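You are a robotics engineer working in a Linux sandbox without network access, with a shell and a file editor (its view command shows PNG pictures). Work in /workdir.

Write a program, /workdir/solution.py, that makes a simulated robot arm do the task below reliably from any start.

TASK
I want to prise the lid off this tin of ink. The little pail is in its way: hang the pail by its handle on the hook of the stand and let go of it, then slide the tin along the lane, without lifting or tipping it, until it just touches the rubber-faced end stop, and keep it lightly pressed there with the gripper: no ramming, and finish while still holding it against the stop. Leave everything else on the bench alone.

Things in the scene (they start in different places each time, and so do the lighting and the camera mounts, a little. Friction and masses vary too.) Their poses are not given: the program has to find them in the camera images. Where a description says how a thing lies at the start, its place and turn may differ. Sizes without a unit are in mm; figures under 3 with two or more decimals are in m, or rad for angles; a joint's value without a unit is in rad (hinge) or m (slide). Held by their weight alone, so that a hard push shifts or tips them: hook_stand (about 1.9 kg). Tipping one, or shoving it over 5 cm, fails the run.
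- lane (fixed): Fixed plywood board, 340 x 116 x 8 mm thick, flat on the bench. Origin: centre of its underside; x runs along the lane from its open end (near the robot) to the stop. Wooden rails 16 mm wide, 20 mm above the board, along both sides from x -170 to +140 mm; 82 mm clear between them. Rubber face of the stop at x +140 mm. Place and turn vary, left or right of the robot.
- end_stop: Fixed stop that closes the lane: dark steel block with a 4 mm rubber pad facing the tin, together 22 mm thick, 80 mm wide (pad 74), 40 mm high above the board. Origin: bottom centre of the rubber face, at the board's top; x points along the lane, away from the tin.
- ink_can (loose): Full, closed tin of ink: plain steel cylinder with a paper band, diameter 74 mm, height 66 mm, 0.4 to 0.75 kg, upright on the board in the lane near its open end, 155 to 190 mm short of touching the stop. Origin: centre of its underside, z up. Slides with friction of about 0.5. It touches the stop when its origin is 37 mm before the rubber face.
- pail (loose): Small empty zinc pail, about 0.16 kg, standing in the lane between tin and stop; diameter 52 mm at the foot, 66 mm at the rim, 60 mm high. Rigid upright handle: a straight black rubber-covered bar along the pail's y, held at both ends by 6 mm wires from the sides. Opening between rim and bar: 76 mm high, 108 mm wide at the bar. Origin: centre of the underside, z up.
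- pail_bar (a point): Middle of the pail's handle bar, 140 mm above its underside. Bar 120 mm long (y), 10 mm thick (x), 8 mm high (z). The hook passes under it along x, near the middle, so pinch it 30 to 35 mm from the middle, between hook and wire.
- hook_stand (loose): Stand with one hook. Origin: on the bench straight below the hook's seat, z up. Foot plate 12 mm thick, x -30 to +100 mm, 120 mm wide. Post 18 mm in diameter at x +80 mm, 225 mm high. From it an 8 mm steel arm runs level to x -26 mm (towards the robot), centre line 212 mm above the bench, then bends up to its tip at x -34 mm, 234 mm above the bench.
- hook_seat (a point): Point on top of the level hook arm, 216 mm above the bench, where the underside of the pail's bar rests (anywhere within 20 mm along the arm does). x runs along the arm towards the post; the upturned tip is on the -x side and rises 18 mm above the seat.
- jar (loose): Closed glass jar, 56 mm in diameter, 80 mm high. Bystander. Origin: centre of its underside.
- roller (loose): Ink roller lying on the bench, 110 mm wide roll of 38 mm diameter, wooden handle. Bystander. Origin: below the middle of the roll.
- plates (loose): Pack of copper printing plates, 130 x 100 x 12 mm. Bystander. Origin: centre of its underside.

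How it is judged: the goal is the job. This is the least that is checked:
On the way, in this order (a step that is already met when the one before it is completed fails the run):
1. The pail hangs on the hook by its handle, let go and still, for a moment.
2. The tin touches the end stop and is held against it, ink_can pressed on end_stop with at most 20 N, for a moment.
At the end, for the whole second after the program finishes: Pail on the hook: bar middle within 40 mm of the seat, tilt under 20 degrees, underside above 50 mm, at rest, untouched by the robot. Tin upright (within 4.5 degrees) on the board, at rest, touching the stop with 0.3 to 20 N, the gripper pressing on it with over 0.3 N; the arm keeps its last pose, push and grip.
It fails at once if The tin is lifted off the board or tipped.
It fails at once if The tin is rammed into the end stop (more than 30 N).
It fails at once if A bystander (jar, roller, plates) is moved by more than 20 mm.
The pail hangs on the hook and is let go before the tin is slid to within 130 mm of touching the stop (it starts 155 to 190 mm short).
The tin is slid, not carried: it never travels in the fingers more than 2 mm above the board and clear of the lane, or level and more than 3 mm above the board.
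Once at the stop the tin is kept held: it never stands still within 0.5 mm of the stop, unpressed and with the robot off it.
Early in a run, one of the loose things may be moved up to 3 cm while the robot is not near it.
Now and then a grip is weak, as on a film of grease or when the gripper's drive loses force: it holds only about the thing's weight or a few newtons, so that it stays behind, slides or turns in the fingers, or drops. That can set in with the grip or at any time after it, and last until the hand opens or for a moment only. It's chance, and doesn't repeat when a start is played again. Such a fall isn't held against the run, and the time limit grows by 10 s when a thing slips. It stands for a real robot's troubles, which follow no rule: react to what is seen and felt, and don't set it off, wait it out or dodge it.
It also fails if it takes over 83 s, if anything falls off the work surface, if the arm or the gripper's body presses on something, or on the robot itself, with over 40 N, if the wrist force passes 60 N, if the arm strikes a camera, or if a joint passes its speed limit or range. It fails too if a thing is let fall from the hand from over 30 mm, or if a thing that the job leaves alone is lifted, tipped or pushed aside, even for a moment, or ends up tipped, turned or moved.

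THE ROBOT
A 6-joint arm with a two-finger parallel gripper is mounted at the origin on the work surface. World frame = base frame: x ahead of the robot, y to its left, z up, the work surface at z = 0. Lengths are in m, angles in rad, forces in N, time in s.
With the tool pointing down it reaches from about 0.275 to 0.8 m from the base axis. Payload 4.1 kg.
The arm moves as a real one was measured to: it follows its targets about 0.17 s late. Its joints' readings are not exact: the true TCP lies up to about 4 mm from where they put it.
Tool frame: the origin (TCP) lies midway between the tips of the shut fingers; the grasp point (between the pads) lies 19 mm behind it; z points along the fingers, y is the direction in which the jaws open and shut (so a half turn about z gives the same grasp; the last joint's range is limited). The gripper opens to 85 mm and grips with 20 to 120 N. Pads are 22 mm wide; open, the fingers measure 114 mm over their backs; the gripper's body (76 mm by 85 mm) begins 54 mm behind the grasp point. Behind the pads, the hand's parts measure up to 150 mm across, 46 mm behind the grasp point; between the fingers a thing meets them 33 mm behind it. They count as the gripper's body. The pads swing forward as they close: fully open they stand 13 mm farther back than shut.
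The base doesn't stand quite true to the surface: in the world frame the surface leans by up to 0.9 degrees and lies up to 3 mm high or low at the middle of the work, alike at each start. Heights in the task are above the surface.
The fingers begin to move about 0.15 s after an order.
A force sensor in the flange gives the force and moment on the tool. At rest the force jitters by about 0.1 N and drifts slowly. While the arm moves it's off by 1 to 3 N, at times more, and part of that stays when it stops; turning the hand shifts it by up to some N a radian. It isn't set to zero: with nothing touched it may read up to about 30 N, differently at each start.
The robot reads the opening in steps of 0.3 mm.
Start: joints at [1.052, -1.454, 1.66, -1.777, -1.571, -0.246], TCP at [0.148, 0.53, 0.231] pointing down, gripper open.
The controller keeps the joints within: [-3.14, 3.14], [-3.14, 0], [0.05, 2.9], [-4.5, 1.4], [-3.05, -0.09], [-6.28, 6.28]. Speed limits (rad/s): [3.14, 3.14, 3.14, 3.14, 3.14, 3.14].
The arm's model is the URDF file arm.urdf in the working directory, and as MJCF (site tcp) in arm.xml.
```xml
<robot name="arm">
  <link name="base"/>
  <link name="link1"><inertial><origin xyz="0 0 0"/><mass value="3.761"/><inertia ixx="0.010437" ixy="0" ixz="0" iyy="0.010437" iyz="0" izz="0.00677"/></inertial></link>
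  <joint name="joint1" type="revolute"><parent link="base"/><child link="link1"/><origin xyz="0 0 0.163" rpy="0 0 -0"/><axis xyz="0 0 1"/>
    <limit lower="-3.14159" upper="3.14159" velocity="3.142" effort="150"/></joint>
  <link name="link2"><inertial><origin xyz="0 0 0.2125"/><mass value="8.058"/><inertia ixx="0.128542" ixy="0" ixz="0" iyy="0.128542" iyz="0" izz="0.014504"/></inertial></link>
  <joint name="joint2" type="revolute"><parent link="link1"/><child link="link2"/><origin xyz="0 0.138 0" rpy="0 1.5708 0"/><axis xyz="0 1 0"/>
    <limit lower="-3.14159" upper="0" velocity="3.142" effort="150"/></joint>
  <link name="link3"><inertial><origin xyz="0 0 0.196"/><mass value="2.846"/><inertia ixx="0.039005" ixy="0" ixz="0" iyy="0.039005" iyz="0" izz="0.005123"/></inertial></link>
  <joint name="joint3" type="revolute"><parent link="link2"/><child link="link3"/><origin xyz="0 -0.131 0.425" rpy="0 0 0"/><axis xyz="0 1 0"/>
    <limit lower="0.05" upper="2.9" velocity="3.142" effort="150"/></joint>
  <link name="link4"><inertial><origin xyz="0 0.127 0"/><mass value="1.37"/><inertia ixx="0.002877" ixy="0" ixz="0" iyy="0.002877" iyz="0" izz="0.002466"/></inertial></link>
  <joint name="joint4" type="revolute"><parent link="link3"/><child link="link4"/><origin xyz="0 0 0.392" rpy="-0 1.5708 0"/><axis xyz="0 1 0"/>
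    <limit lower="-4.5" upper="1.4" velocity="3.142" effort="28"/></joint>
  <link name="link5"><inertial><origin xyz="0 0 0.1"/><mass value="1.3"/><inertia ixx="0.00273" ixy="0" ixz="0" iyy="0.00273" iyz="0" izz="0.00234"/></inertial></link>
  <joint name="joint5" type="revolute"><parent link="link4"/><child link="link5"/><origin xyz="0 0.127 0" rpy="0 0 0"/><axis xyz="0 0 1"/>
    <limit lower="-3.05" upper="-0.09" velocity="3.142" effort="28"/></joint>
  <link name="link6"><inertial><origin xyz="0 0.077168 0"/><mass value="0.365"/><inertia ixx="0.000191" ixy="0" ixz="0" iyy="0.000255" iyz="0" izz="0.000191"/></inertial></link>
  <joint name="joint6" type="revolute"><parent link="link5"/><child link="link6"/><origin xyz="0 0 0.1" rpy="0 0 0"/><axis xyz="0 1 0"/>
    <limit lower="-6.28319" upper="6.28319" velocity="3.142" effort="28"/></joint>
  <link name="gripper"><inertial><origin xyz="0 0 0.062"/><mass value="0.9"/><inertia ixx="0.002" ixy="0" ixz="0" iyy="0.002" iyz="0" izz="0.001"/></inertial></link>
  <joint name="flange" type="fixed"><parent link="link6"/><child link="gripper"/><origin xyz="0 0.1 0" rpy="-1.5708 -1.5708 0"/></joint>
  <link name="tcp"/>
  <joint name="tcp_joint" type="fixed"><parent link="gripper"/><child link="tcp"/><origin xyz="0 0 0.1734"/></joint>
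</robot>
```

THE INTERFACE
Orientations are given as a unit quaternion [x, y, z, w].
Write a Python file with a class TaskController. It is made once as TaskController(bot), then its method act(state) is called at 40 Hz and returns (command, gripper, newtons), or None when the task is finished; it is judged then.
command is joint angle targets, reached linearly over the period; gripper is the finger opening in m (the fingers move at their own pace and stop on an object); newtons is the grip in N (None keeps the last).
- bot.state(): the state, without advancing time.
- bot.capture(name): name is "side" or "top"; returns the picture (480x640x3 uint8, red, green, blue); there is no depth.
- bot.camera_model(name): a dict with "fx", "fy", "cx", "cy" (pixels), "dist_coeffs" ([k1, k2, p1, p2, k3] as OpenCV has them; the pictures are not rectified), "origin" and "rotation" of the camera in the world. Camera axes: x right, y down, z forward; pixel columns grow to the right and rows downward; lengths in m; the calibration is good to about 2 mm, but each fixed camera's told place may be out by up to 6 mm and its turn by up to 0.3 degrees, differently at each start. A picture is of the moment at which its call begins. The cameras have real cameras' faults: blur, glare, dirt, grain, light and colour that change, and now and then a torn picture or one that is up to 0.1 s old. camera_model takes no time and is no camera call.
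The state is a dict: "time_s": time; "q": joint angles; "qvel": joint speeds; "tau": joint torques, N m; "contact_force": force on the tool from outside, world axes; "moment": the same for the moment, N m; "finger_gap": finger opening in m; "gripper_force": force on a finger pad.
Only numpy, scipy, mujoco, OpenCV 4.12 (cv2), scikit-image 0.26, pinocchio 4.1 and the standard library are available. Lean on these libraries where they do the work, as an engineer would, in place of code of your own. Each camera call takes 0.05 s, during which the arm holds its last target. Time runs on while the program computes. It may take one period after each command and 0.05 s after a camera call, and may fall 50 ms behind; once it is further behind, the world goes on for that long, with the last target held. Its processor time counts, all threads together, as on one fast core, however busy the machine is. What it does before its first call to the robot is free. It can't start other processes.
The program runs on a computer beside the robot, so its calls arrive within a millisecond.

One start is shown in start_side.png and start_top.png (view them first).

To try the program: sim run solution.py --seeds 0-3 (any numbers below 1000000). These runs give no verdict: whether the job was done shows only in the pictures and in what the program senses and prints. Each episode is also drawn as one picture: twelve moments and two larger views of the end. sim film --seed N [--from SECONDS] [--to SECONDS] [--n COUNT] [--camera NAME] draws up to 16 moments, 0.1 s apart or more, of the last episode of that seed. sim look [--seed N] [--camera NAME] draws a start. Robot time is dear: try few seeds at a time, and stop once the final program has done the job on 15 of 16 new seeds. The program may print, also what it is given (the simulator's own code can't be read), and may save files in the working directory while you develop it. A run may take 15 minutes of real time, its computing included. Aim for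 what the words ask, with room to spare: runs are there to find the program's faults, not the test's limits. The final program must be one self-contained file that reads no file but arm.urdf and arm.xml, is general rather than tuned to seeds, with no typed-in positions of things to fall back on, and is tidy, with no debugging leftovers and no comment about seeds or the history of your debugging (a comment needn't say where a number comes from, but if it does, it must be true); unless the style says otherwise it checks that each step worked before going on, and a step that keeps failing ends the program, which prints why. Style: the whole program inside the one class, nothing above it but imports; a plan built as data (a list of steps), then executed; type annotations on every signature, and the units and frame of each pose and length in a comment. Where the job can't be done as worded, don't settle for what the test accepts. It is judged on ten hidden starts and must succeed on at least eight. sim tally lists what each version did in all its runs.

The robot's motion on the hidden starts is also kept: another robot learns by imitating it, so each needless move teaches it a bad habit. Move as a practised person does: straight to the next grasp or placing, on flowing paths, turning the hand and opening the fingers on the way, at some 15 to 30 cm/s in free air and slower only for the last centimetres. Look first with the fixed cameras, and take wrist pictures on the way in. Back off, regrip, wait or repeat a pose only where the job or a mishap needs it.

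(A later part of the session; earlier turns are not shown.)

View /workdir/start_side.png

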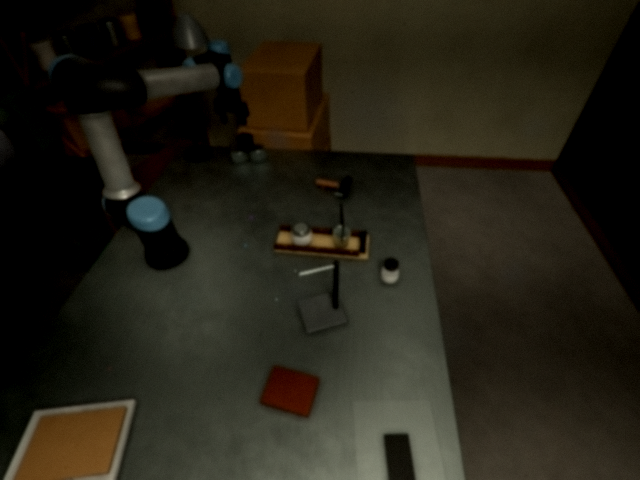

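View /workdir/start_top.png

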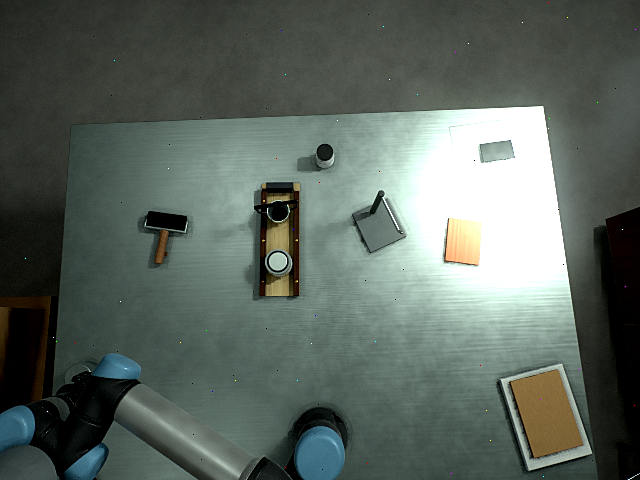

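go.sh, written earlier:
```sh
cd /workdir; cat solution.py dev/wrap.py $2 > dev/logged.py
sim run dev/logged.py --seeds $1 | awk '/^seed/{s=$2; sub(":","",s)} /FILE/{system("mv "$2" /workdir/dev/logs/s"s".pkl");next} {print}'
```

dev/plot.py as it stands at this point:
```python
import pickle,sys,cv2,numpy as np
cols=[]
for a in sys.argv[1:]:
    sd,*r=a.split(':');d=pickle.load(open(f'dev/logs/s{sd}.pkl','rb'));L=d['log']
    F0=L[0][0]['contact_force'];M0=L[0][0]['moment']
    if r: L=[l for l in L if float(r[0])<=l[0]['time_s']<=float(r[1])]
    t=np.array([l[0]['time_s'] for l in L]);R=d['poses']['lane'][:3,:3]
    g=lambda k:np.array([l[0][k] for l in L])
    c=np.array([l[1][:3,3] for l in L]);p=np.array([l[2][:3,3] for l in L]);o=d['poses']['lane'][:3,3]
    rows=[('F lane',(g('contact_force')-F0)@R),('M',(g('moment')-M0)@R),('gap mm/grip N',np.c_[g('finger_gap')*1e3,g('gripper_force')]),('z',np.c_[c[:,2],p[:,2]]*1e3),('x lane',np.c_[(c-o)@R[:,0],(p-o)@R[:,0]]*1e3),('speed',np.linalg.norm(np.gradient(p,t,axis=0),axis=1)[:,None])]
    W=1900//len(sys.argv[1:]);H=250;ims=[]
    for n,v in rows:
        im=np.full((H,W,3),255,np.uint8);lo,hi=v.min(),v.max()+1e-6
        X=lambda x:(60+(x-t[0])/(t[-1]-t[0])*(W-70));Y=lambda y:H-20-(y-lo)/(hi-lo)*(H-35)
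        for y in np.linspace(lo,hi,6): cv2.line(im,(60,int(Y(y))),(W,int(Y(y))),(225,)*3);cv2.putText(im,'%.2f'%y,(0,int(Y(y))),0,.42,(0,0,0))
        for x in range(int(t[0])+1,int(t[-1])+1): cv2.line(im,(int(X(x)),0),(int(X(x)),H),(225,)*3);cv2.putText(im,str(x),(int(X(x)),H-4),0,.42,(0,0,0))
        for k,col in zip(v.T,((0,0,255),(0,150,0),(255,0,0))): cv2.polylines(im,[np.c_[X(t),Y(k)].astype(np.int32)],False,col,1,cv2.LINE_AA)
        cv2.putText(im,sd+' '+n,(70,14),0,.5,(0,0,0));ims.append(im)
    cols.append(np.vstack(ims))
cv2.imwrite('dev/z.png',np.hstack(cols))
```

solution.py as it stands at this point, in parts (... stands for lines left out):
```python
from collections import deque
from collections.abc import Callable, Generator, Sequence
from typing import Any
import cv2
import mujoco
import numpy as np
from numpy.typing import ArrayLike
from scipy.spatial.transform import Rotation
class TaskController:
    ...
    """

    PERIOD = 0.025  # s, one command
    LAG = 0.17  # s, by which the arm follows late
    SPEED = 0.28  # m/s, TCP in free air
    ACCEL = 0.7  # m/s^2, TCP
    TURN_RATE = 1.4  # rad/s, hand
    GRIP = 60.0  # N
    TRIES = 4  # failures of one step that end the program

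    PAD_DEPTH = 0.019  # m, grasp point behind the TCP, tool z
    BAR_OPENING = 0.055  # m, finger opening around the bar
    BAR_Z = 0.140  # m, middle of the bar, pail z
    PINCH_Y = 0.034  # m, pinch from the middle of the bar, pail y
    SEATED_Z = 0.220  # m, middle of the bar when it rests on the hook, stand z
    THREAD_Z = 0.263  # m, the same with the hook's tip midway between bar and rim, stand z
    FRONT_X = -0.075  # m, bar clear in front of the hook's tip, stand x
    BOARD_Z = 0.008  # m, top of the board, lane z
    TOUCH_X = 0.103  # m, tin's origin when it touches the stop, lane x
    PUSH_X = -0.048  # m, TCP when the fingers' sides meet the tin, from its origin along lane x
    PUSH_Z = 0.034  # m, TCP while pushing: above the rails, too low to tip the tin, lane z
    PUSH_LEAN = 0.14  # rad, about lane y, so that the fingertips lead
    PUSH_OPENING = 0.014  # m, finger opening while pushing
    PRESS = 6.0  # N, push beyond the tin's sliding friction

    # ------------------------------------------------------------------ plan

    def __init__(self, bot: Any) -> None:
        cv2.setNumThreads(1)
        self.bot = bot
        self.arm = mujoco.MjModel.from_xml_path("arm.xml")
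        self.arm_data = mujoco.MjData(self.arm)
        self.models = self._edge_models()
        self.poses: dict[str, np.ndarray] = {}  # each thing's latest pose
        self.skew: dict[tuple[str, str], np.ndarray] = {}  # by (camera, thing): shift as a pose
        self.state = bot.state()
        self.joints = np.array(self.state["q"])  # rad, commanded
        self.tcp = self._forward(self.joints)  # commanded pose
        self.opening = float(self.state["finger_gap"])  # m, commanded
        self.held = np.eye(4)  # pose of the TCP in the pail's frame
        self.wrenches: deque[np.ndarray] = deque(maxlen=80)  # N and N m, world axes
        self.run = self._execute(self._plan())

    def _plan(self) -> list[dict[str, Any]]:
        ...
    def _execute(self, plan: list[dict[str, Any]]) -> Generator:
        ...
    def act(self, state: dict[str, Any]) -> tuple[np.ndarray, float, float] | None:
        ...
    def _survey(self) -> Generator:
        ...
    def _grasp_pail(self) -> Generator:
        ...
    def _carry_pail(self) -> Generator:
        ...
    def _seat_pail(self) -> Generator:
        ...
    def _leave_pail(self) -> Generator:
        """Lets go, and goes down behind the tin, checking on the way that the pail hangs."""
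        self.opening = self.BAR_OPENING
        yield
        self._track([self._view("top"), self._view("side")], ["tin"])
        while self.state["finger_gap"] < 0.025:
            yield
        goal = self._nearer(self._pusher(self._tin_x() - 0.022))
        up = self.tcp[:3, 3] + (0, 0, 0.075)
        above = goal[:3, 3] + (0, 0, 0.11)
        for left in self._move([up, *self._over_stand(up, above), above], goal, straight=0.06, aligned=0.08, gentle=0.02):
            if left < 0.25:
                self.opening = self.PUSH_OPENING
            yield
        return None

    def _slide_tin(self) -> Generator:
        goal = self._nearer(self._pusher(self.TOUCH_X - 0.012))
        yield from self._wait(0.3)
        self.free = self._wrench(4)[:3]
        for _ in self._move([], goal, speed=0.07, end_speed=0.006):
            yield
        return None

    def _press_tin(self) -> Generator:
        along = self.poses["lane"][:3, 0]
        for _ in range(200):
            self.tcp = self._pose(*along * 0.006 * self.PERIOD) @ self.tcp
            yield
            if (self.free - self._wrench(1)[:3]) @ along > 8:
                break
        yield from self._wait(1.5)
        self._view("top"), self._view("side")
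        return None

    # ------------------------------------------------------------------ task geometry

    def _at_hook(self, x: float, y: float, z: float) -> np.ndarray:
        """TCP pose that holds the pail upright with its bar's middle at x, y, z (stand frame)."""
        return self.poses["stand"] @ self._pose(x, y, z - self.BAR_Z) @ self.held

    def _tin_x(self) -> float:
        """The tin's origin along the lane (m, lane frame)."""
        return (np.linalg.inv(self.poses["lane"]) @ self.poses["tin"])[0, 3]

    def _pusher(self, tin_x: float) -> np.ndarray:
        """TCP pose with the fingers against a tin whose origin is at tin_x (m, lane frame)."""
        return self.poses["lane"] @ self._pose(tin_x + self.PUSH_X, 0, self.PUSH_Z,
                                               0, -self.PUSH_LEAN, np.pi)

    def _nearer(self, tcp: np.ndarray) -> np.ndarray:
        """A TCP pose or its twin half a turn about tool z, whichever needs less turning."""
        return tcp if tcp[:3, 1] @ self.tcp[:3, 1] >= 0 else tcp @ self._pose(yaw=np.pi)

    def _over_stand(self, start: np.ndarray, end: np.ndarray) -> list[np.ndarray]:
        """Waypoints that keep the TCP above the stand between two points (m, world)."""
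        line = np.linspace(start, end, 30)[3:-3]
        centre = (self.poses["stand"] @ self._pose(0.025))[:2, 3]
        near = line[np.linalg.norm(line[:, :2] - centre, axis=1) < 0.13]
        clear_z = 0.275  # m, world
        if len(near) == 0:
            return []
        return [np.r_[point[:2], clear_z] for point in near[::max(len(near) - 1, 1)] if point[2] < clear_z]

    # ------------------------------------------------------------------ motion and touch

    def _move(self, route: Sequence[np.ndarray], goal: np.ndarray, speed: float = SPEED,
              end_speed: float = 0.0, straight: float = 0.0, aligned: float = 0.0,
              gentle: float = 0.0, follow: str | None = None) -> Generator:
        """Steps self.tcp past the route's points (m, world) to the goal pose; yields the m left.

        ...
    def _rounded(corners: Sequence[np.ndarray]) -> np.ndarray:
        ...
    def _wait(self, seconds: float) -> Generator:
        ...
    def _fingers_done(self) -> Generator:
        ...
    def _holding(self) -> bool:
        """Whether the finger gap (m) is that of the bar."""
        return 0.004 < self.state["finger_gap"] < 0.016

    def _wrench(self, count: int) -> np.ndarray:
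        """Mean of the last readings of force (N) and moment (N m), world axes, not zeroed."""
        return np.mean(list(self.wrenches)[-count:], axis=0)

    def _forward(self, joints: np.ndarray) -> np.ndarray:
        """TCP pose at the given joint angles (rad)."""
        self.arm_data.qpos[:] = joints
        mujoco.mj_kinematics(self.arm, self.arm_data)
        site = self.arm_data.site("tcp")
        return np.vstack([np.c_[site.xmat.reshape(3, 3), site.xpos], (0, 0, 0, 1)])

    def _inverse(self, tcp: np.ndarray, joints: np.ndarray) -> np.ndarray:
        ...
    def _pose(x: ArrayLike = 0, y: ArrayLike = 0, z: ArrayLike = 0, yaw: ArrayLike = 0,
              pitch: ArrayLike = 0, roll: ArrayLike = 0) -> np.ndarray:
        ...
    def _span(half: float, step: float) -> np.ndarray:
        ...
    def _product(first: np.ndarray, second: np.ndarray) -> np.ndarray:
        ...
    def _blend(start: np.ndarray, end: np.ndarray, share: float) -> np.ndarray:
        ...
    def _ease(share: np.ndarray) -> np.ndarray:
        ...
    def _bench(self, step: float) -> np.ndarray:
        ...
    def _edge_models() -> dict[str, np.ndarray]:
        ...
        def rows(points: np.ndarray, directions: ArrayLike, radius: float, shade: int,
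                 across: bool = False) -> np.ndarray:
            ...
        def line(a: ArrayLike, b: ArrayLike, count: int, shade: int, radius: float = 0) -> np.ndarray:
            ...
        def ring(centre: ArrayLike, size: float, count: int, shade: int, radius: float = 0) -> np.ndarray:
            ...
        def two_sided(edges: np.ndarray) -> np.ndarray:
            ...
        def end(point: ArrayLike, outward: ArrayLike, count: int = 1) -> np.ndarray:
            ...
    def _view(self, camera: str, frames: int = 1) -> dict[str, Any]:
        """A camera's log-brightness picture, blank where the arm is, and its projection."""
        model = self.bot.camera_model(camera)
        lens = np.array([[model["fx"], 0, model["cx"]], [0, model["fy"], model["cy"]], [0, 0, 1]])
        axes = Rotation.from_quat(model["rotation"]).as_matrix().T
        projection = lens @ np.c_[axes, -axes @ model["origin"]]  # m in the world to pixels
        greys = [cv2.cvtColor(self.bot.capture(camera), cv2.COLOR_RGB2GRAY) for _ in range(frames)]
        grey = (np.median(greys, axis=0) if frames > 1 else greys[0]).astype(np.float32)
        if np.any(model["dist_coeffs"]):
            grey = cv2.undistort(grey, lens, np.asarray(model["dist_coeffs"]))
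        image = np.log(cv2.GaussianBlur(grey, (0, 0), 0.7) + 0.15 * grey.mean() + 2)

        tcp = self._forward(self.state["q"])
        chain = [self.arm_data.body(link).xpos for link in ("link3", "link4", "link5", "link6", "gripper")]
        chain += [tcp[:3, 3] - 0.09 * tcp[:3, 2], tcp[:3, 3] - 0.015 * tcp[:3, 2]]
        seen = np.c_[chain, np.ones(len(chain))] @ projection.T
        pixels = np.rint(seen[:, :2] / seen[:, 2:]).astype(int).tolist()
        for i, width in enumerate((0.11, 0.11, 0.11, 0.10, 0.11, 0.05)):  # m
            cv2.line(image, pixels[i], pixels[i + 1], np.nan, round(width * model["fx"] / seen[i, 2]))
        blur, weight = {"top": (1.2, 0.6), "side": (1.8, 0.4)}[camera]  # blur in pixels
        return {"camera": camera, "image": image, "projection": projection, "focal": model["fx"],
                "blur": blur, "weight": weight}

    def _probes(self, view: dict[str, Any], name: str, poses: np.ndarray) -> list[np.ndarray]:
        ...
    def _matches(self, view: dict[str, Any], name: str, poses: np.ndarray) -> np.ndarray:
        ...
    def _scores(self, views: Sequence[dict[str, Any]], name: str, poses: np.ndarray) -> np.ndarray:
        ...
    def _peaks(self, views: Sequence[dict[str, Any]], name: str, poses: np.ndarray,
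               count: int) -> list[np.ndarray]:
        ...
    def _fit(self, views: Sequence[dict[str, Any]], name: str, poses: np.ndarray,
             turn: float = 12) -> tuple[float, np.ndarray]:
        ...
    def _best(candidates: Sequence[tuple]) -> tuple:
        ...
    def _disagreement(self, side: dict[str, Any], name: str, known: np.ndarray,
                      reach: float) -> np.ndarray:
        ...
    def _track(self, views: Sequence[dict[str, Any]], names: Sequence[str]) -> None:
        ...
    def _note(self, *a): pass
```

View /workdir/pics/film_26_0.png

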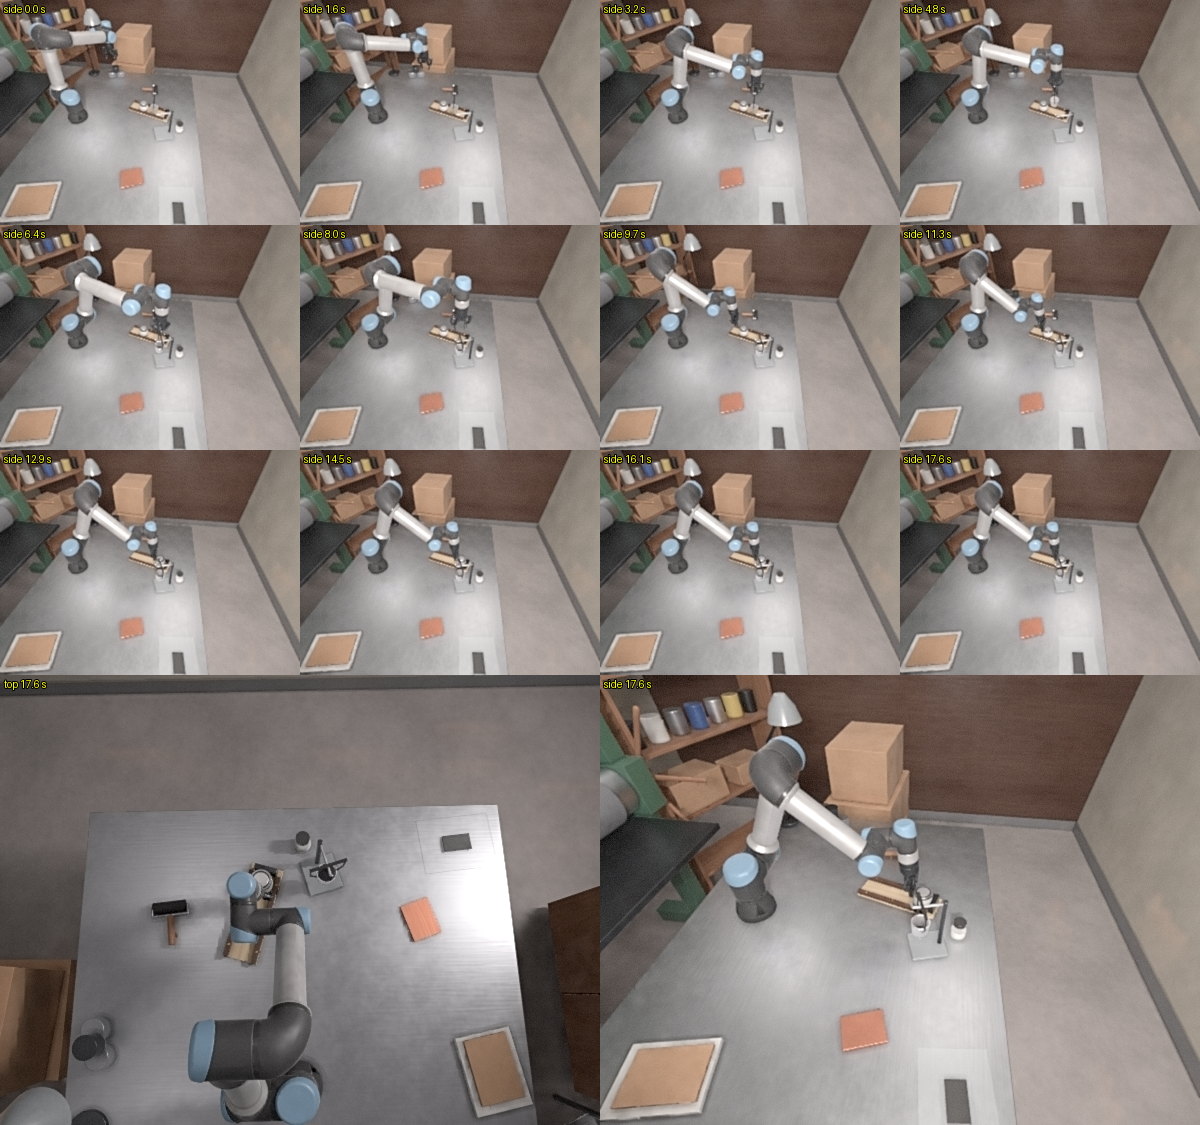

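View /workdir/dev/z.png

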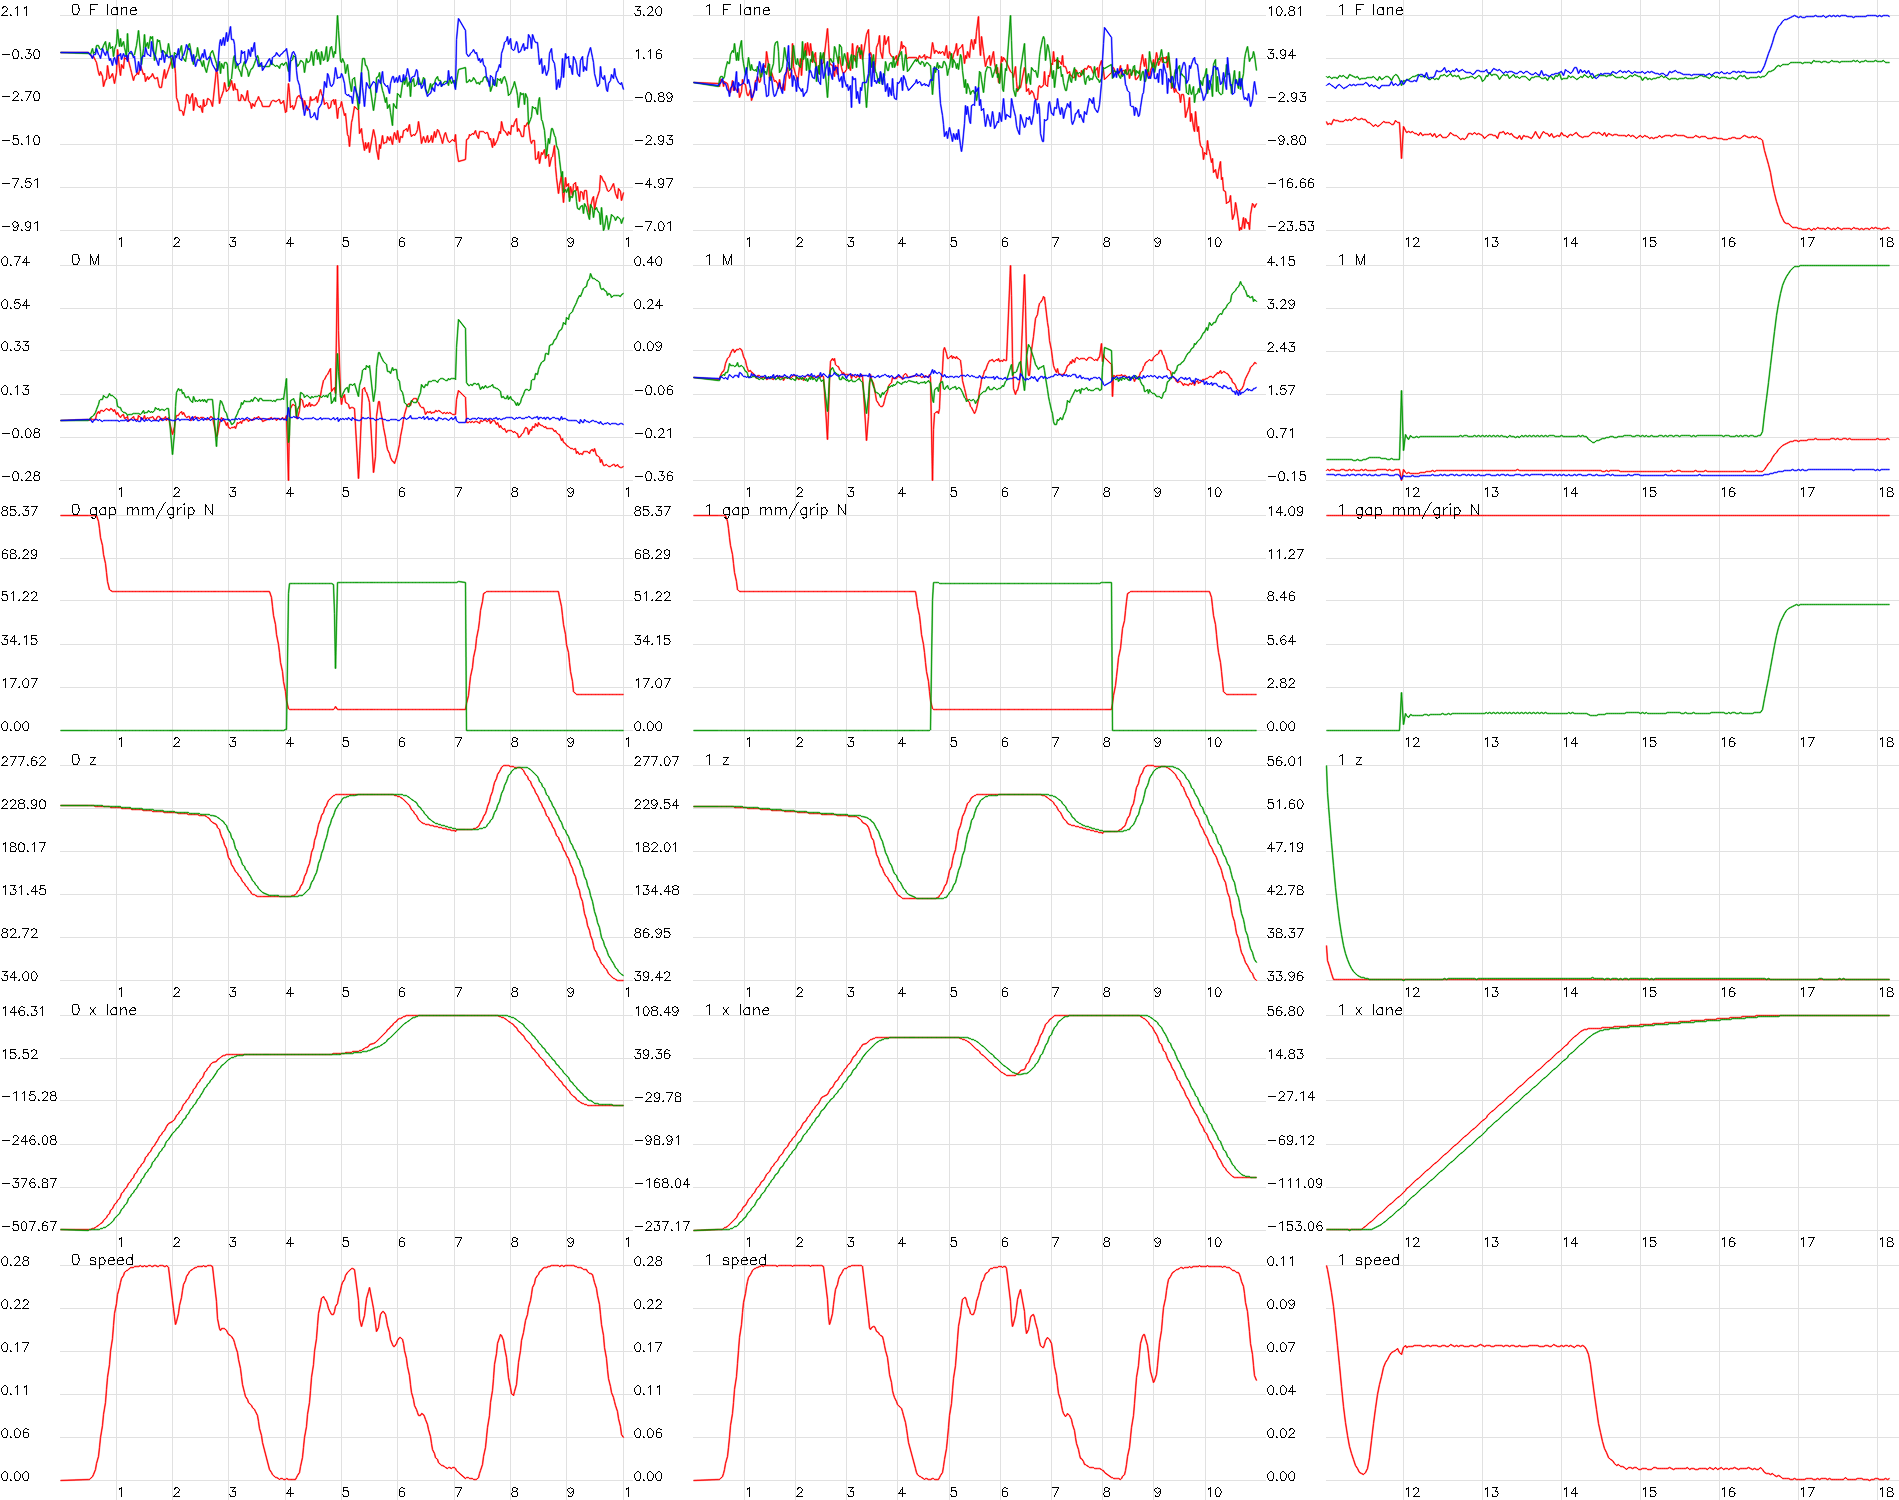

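```bash
cd /workdir; cat > dev/ed.py <<'E'
def between(s,a,b,new):
    i=s.index(a);j=s.index(b,i);return s[:i]+new+s[j:]
def rep(s,a,b):
    assert s.count(a)==1,(a,s.count(a));return s.replace(a,b)
E
PYTHONPATH=dev python - <<'E'
from ed import *
s=open('solution.py').read()
s=between(s,'    def _slide_tin','    # ------------------------------------------------------------------ task geo','''    def _slide_tin(self) -> Generator:
        """Meets the tin, slides it along the lane and creeps until the stop is felt.

        Where the tin is first felt tells the cameras' error along the lane, and so where to slow.
        """
        along, across = self.poses["lane"][:3, :2].T
        meet_x = self._lane_x(self.poses["tin"]) + self.PUSH_X  # m, TCP, lane x
        stop_x = self.TOUCH_X + self.PUSH_X  # m, TCP, lane x
        speed = 0.0  # m/s
        while True:
            speed = min(0.04, speed + self.ACCEL * self.PERIOD)
            self._shift(along * speed * self.PERIOD)
            yield
            error = self._lane_x(self._actual()) - meet_x
            if error < -0.015:
                self.unloaded = self._wrench(6)
            elif (self._wrench(1) - self.unloaded)[3:] @ across > 0.2:
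                break
            elif error > 0.04:
                return "the tin was not felt"
        stop_x += error if abs(error) < 0.012 else -0.012

        pushes = []  # N, while the tin slides freely
        while (left := stop_x - self._lane_x(self.tcp)) > -0.03:
            braking = np.sqrt(0.5 * max(left - 0.007, 0))
            speed = max(min(0.12, braking, speed + 0.3 * self.PERIOD), 0.006)
            self._shift(along * speed * self.PERIOD)
            yield
            pushes.append(self._push(1))
            self.friction = float(np.median(pushes[-24:]))
            if self._push(1) - self.friction > (2.5 if left < 0.007 else 10.0):
                self._shift(along * (self._lane_x(self._actual()) - self._lane_x(self.tcp) + 0.0002))
                return None if left < 0.02 else "the tin is stuck short of the stop"
        return "the stop was not felt"

    def _press_tin(self) -> Generator:
        """Settles the push at a light force and checks that it stays there."""
        along = self.poses["lane"][:3, 0]
        steady = 0.0  # s
        for _ in self._wait(8.0):
            lacking = self.friction + self.PRESS - self._push(2)  # N
            steady = steady + self.PERIOD if abs(lacking) < 1.5 else 0.0
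            if steady > 0.4:
                return None
            if steady == 0.0:
                self._shift(along * np.clip(0.0004 * lacking, -0.004, 0.004) * self.PERIOD)
            yield
        return "the push does not settle"

''')
s=between(s,'    def _tin_x','    def _pusher','''    def _lane_x(self, pose: np.ndarray) -> float:
        """How far along the lane a pose lies (m, lane x)."""
        return (np.linalg.inv(self.poses["lane"]) @ pose)[0, 3]

''')
s=rep(s,'self._tin_x() - 0.022','self._lane_x(self.poses["tin"]) - 0.024')
s=rep(s,'    def _forward(','''    def _push(self, count: int) -> float:
        """The fingers' push along the lane (N) over the last readings."""
        return (self.unloaded - self._wrench(count))[:3] @ self.poses["lane"][:3, 0]

    def _shift(self, offset: ArrayLike) -> None:
        """Moves the commanded TCP by an offset (m, world)."""
        self.tcp = self._pose(*offset) @ self.tcp

    def _actual(self) -> np.ndarray:
        """The TCP pose that the joints read."""
        return self._forward(self.state["q"])

    def _forward(''')
s=rep(s,"        self.run = ","""        self.unloaded = np.zeros(6)  # the same, read just before the fingers meet the tin
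        self.friction = 0.0  # N, push that keeps the tin sliding
        self.run = """)
s=rep(s,'PRESS = 6.0','PRESS = 6.5');s=rep(s,'GRIP = 60.0','GRIP = 40.0')
open('solution.py','w').write(s)
E
cat > dev/watch.py <<'E'

_W=TaskController
class TaskController(_W):
    def _execute(s,plan):
        yield from super()._execute(plan)
        for i in range(14): s._view('top')
        s._view('side')
E
bash dev/go.sh 2-7 dev/watch.py
```

```text
seed 2: ran (18.17 s, 0.23 s of it while the program computed)
  peaks (forces smoothed over 0.04 s; joint_speed as a share of its limit): {'wrist_N': 10.42, 'joint_speed': 0.48}
  printed:
    {'tin': [482.0, 255.4, 8.0, 0.0], 'lane': [546.1, 239.5, 0.0, -14.1], 'pail': [602.8, 224.5, 8.0, 8.5], 'stand': [565.5, -255.3, 0.0, -26.1]}
      0.5 s  survey: done
       1.75 pail [('top', 1.0)] 0.54 stay 0.53 [0.0, 0.5, 0.0, 0.0]
       1.75 stand [('top', 1.0)] 0.57 stay 0.06 [14.2, 10.9, 0.0, -0.7]
       2.50 pail [('side', 1.0)] 0.34 stay 0.32 [2.7, -6.9, 0.0, -0.3]
       2.50 stand [('side', 1.0)] 0.45 stay 0.45 [1.0, 1.0, 0.0, -0.4]
       3.42 stand [('top', 1.0), ('side', 1.0)] 0.53 stay 0.53 [0.5, 0.5, 0.0, -0.4]
      4.0 s  grasp pail: done
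       5.70 stand [('top', 0.9)] 0.55 stay 0.54 [1.0, -1.0, 0.0, 1.4]
       5.97 stand [('side', 1.0)] 0.40 stay 0.40 [1.0, 0.5, 0.0, -0.4]
      6.9 s  carry pail: done
      8.2 s  seat pail: done
       8.22 tin [('top', 1.0), ('side', 0.0)] 0.45 stay 0.45 [-0.5, 0.0, 0.0, -3.1]
     11.6 s  leave pail: done
     15.2 s  slide tin: done
     16.1 s  press tin: done
seed 3: ran (18.49 s, 0.22 s of it while the program computed)
  peaks (forces smoothed over 0.04 s; joint_speed as a share of its limit): {'wrist_N': 10.95, 'joint_speed': 0.27}
  printed:
    {'tin': [383.6, -181.2, 8.0, 0.0], 'lane': [465.4, -176.5, 0.0, 2.8], 'pail': [520.3, -172.7, 8.0, -7.4], 'stand': [590.6, 236.5, 0.0, -14.0]}
      0.5 s  survey: done
       2.58 pail [('top', 1.0)] 0.43 stay 0.42 [-0.5, 0.5, 0.0, 0.4]
       2.58 stand [('top', 1.0)] 0.56 stay 0.09 [20.5, -7.7, 0.0, 0.0]
       3.35 pail [('side', 1.0)] 0.48 stay 0.45 [2.0, -5.5, 0.0, 1.8]
       3.35 stand [('side', 1.0)] 0.68 stay 0.68 [1.5, -0.5, 0.0, 0.0]
       4.25 stand [('top', 1.0), ('side', 1.0)] 0.61 stay 0.61 [0.0, 0.0, 0.0, 0.0]
      4.8 s  grasp pail: done
       6.42 stand [('top', 0.33)] 0.24 stay 0.20 [3.3, 5.8, 0.0, -4.7]
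       6.70 stand [('side', 1.0)] 0.67 stay 0.67 [0.0, -0.5, 0.0, 0.4]
      7.7 s  carry pail: done
      8.2 s  seat pail: done
       8.22 tin [('top', 1.0), ('side', 1.0)] 0.54 stay 0.54 [0.5, 0.0, 0.0, -1.0]
     11.7 s  leave pail: done
     15.4 s  slide tin: done
     16.4 s  press tin: done
seed 4: ran (17.87 s, 0.15 s of it while the program computed)
  peaks (forces smoothed over 0.04 s; joint_speed as a share of its limit): {'wrist_N': 10.51, 'joint_speed': 0.27}
  printed:
    {'tin': [444.3, 320.4, 8.0, 0.0], 'lane': [510.2, 300.4, 0.0, -14.6], 'pail': [571.2, 287.6, 8.0, 8.6], 'stand': [588.7, -212.3, 0.0, -13.3]}
      0.5 s  survey: done
       1.52 pail [('top', 1.0)] 0.59 stay 0.59 [0.0, 0.0, 0.0, 0.0]
       1.52 stand [('top', 1.0)] 0.56 stay 0.56 [0.0, 0.0, 0.0, -0.3]
       2.30 pail [('side', 1.0)] 0.46 stay 0.44 [1.7, -8.4, 0.0, -1.7]
       2.30 stand [('side', 1.0)] 0.71 stay 0.71 [0.0, 1.0, 0.0, -1.4]
       3.20 stand [('top', 1.0), ('side', 1.0)] 0.60 stay 0.24 [18.6, -8.5, 0.0, -1.0]
      3.7 s  grasp pail: done
       5.62 stand [('top', 0.94)] 0.52 stay 0.51 [0.5, -1.0, 0.0, 0.7]
       5.88 stand [('side', 1.0)] 0.66 stay 0.66 [-1.5, 0.0, 0.0, 0.3]
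      6.8 s  carry pail: done
      7.7 s  seat pail: done
       7.67 tin [('top', 1.0), ('side', 0.0)] 0.45 stay 0.45 [-0.5, 0.0, 0.0, 3.1]
     11.2 s  leave pail: done
     14.9 s  slide tin: done
     15.8 s  press tin: done
seed 5: ran (18.18 s, 0.16 s of it while the program computed)
  peaks (forces smoothed over 0.04 s; joint_speed as a share of its limit): {'wrist_N': 9.13, 'joint_speed': 0.28}
  printed:
    {'tin': [432.9, -123.4, 8.0, 0.0], 'lane': [486.7, -130.9, 0.0, -7.6], 'pail': [558.1, -138.5, 8.0, -14.3], 'stand': [474.3, 252.1, 0.0, -7.9]}
      0.5 s  survey: done
       2.56 pail [('top', 1.0)] 0.47 stay 0.47 [0.0, 0.0, 0.0, 0.0]
       2.56 stand [('top', 0.85)] 0.38 stay 0.27 [2.6, 10.4, 0.0, -5.4]
       3.33 pail [('side', 1.0)] 0.38 stay 0.36 [-2.0, 0.0, 0.0, 2.8]
       3.33 stand [('side', 0.19)] 0.12 stay 0.06 [28.2, 0.9, 0.0, -5.7]
       4.23 stand [('top', 1.0), ('side', 0.04)] 0.16 stay 0.03 [-12.9, -8.5, 0.0, 5.4]
      4.8 s  grasp pail: done
       6.53 stand [('top', 0.14)] 0.05 stay 0.01 [-14.9, 27.4, 0.0, 10.4]
       6.81 stand [('side', 1.0)] 0.42 stay 0.12 [-27.1, 2.5, 0.0, 3.0]
      7.8 s  carry pail: done
      8.4 s  seat pail: done
       8.41 tin [('top', 1.0), ('side', 1.0)] 0.44 stay 0.44 [0.0, 0.0, 0.0, 1.4]
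     11.5 s  leave pail: done
     15.3 s  slide tin: done
     16.1 s  press tin: done
seed 6: ran (17.8 s, 0.15 s of it while the program computed)
  peaks (forces smoothed over 0.04 s; joint_speed as a share of its limit): {'wrist_N': 10.4, 'joint_speed': 0.32}
  printed:
    {'tin': [405.6, 261.8, 8.0, 0.0], 'lane': [487.8, 257.1, 0.0, -4.0], 'pail': [556.2, 254.3, 8.0, -29.0], 'stand': [451.6, -157.2, 0.0, 1.4]}
      0.5 s  survey: done
       1.60 pail [('top', 1.0)] 0.63 stay 0.63 [-0.5, 0.0, 0.0, -0.3]
       1.60 stand [('top', 1.0)] 0.59 stay 0.59 [0.0, 0.0, 0.0, 0.3]
       2.35 pail [('side', 1.0)] 0.33 stay 0.32 [1.5, -1.5, 0.0, 1.8]
       2.35 stand [('side', 1.0)] 0.59 stay 0.58 [1.5, 2.4, 0.0, -3.8]
       3.27 stand [('top', 1.0), ('side', 1.0)] 0.56 stay 0.10 [23.6, -2.0, 0.0, -0.4]
      3.8 s  grasp pail: done
       5.55 stand [('top', 1.0)] 0.59 stay 0.59 [-0.5, -0.5, 0.0, 0.4]
       5.83 stand [('side', 1.0)] 0.54 stay 0.54 [2.0, 1.0, 0.0, -1.0]
      6.8 s  carry pail: done
      8.1 s  seat pail: done
       8.10 tin [('top', 1.0), ('side', 0.0)] 0.47 stay 0.47 [0.0, 0.0, 0.0, 1.4]
     11.2 s  leave pail: done
     14.8 s  slide tin: done
     15.8 s  press tin: done
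seed 7: ran (17.49 s, 0.14 s of it while the program computed)
  peaks (forces smoothed over 0.04 s; joint_speed as a share of its limit): {'wrist_N': 10.29, 'joint_speed': 0.48}
  printed:
    {'tin': [411.5, -84.4, 8.0, 0.0], 'lane': [482.3, -96.0, 0.0, -9.1], 'pail': [532.6, -103.2, 8.0, 14.9], 'stand': [637.6, 243.5, 0.0, 17.2]}
      0.5 s  survey: done
       2.37 pail [('top', 1.0)] 0.40 stay 0.39 [-1.0, 0.5, 0.0, 0.7]
       2.37 stand [('top', 1.0)] 0.55 stay 0.52 [-6.7, -1.4, 0.0, -1.4]
       3.14 pail [('side', 1.0)] 0.38 stay 0.34 [2.6, -7.2, 0.0, 0.0]
       3.14 stand [('side', 1.0)] 0.56 stay 0.56 [0.0, 0.5, 0.0, -0.4]
       4.04 stand [('top', 1.0), ('side', 1.0)] 0.55 stay 0.29 [-14.1, -7.1, 0.0, -0.4]
      4.6 s  grasp pail: done
       5.87 stand [('top', 0.85)] 0.50 stay 0.47 [-6.7, -1.8, 0.0, -1.0]
       6.14 stand [('side', 1.0)] 0.56 stay 0.56 [0.5, -0.5, 0.0, 0.7]
      7.1 s  carry pail: done
      7.6 s  seat pail: done
       7.62 tin [('top', 1.0), ('side', 1.0)] 0.52 stay 0.51 [0.5, -0.5, 0.0, 5.2]
     10.7 s  leave pail: done
     14.5 s  slide tin: done
     15.4 s  press tin: done
seed 2 drawn, picture: /workdir/pics/film_32_2.png
seed 3 drawn, picture: /workdir/pics/film_32_3.png
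seed 4 drawn, picture: /workdir/pics/film_32_4.png
seed 5 drawn, picture: /workdir/pics/film_32_5.png
seed 6 drawn, picture: /workdir/pics/film_32_6.png
seed 7 drawn, picture: /workdir/pics/film_32_7.png
6 run
```

```bash
cd /workdir; cat > dev/rp.py <<'E'
import pickle,sys,cv2,numpy as np
sys.path.insert(0,'/workdir')
from solution import TaskController
np.set_printoptions(suppress=True,linewidth=200,precision=2)
def xyy(T): return np.array([T[0,3]*1000,T[1,3]*1000,T[2,3]*1000,np.degrees(np.arctan2(T[1,0],T[0,0]))]).round(1)
class Bot:
    def __init__(s,sd): s.d=pickle.load(open(f'dev/logs/s{sd}.pkl','rb'));s.i=0
    def state(s): return s.d['log'][0][0]
    def camera_model(s,n): return s.d['cams'][n]
    def capture(s,n): return s.d['pics'][s.i][2]
def load(sd):
    b=Bot(sd);c=TaskController(b);c.poses=dict(b.d['poses']);c.skew=b.d['skew'];return c,b.d
def view(c,i):
    c.bot.i=i;n,st,im,poses=c.bot.d['pics'][i];c.state=st;return c._view(n)
def crop(c,i,p,things=(),W=90,k=4):
    v=view(c,i);n,st,im,_=c.bot.d['pics'][i];h=v['projection']@np.r_[p,1];x0,y0=np.maximum((h[:2]/h[2]-W/2).astype(int),0)
    m=np.isnan(v['image'])[y0:y0+W,x0:x0+W];im=im[y0:y0+W,x0:x0+W,::-1].astype(float);im=255*(im/im.max())**.7;im[m,2]+=35
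    im=cv2.resize(im.clip(0,255).astype(np.uint8),None,fx=k,fy=k,interpolation=cv2.INTER_CUBIC)
    for nm,T in things:
        a,b=c._probes(v,nm,T)
        for z in ((a+b)/2)[0]: cv2.circle(im,(int((z.real-x0+.5)*k),int((z.imag-y0+.5)*k)),1,(0,255,0),-1)
    cv2.putText(im,'%s %.1f'%(n,st['time_s']),(3,14),0,.5,(0,255,255));return im
def sheet(rows):
    w=max(map(len,rows));cv2.imwrite('dev/z.png',np.vstack([np.hstack(r+[r[0]*0]*(w-len(r))) for r in rows]))
E
PYTHONPATH=dev python - <<'E'
from rp import *
rows=[]
for sd in range(2,8):
    c,d=load(sd);S=c.poses['stand'];p=S[:3,3]+(0,0,.13)
    rows.append([crop(c,i,p,[('stand',S)] if i<10 else [],W=100,k=3) for i in (8,10,12,13,-2,-1)])
    G=S@c._pose(c._span(.02,.002),c._span(.014,.001),.22,c._span(.15,.03),0,c._span(.2,.02))@c._pose(z=-.14)
    o=[]
    for i in range(-15,-1):
        s=c._scores([view(c,i)],'pail',G);T=np.linalg.inv(S)@G[s.argmax()]@c._pose(z=.14);o.append([s.max(),*xyy(T)[[0,1,3]],np.degrees(T[2,1])])
    o=np.array(o);print(sd,o.mean(0),o[:,4].round(0))
    L=d['log'];z=[l[2][2,3] for a,l in zip(L,L[1:]) if a[3]==0 and l[3]>0];print('  seat z',z,S[:2,3],'end x',c._lane_x(L[-1][2]))
sheet(rows)
E
```

View /workdir/dev/z.png

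```text
Traceback (most recent call last):
  File "<stdin>", line 1, in <module>
  File "/workdir/dev/rp.py", line 1, in <module>
    import pickle,sys,cv2,numpy as np
ModuleNotFoundError: No module named 'cv2'
```

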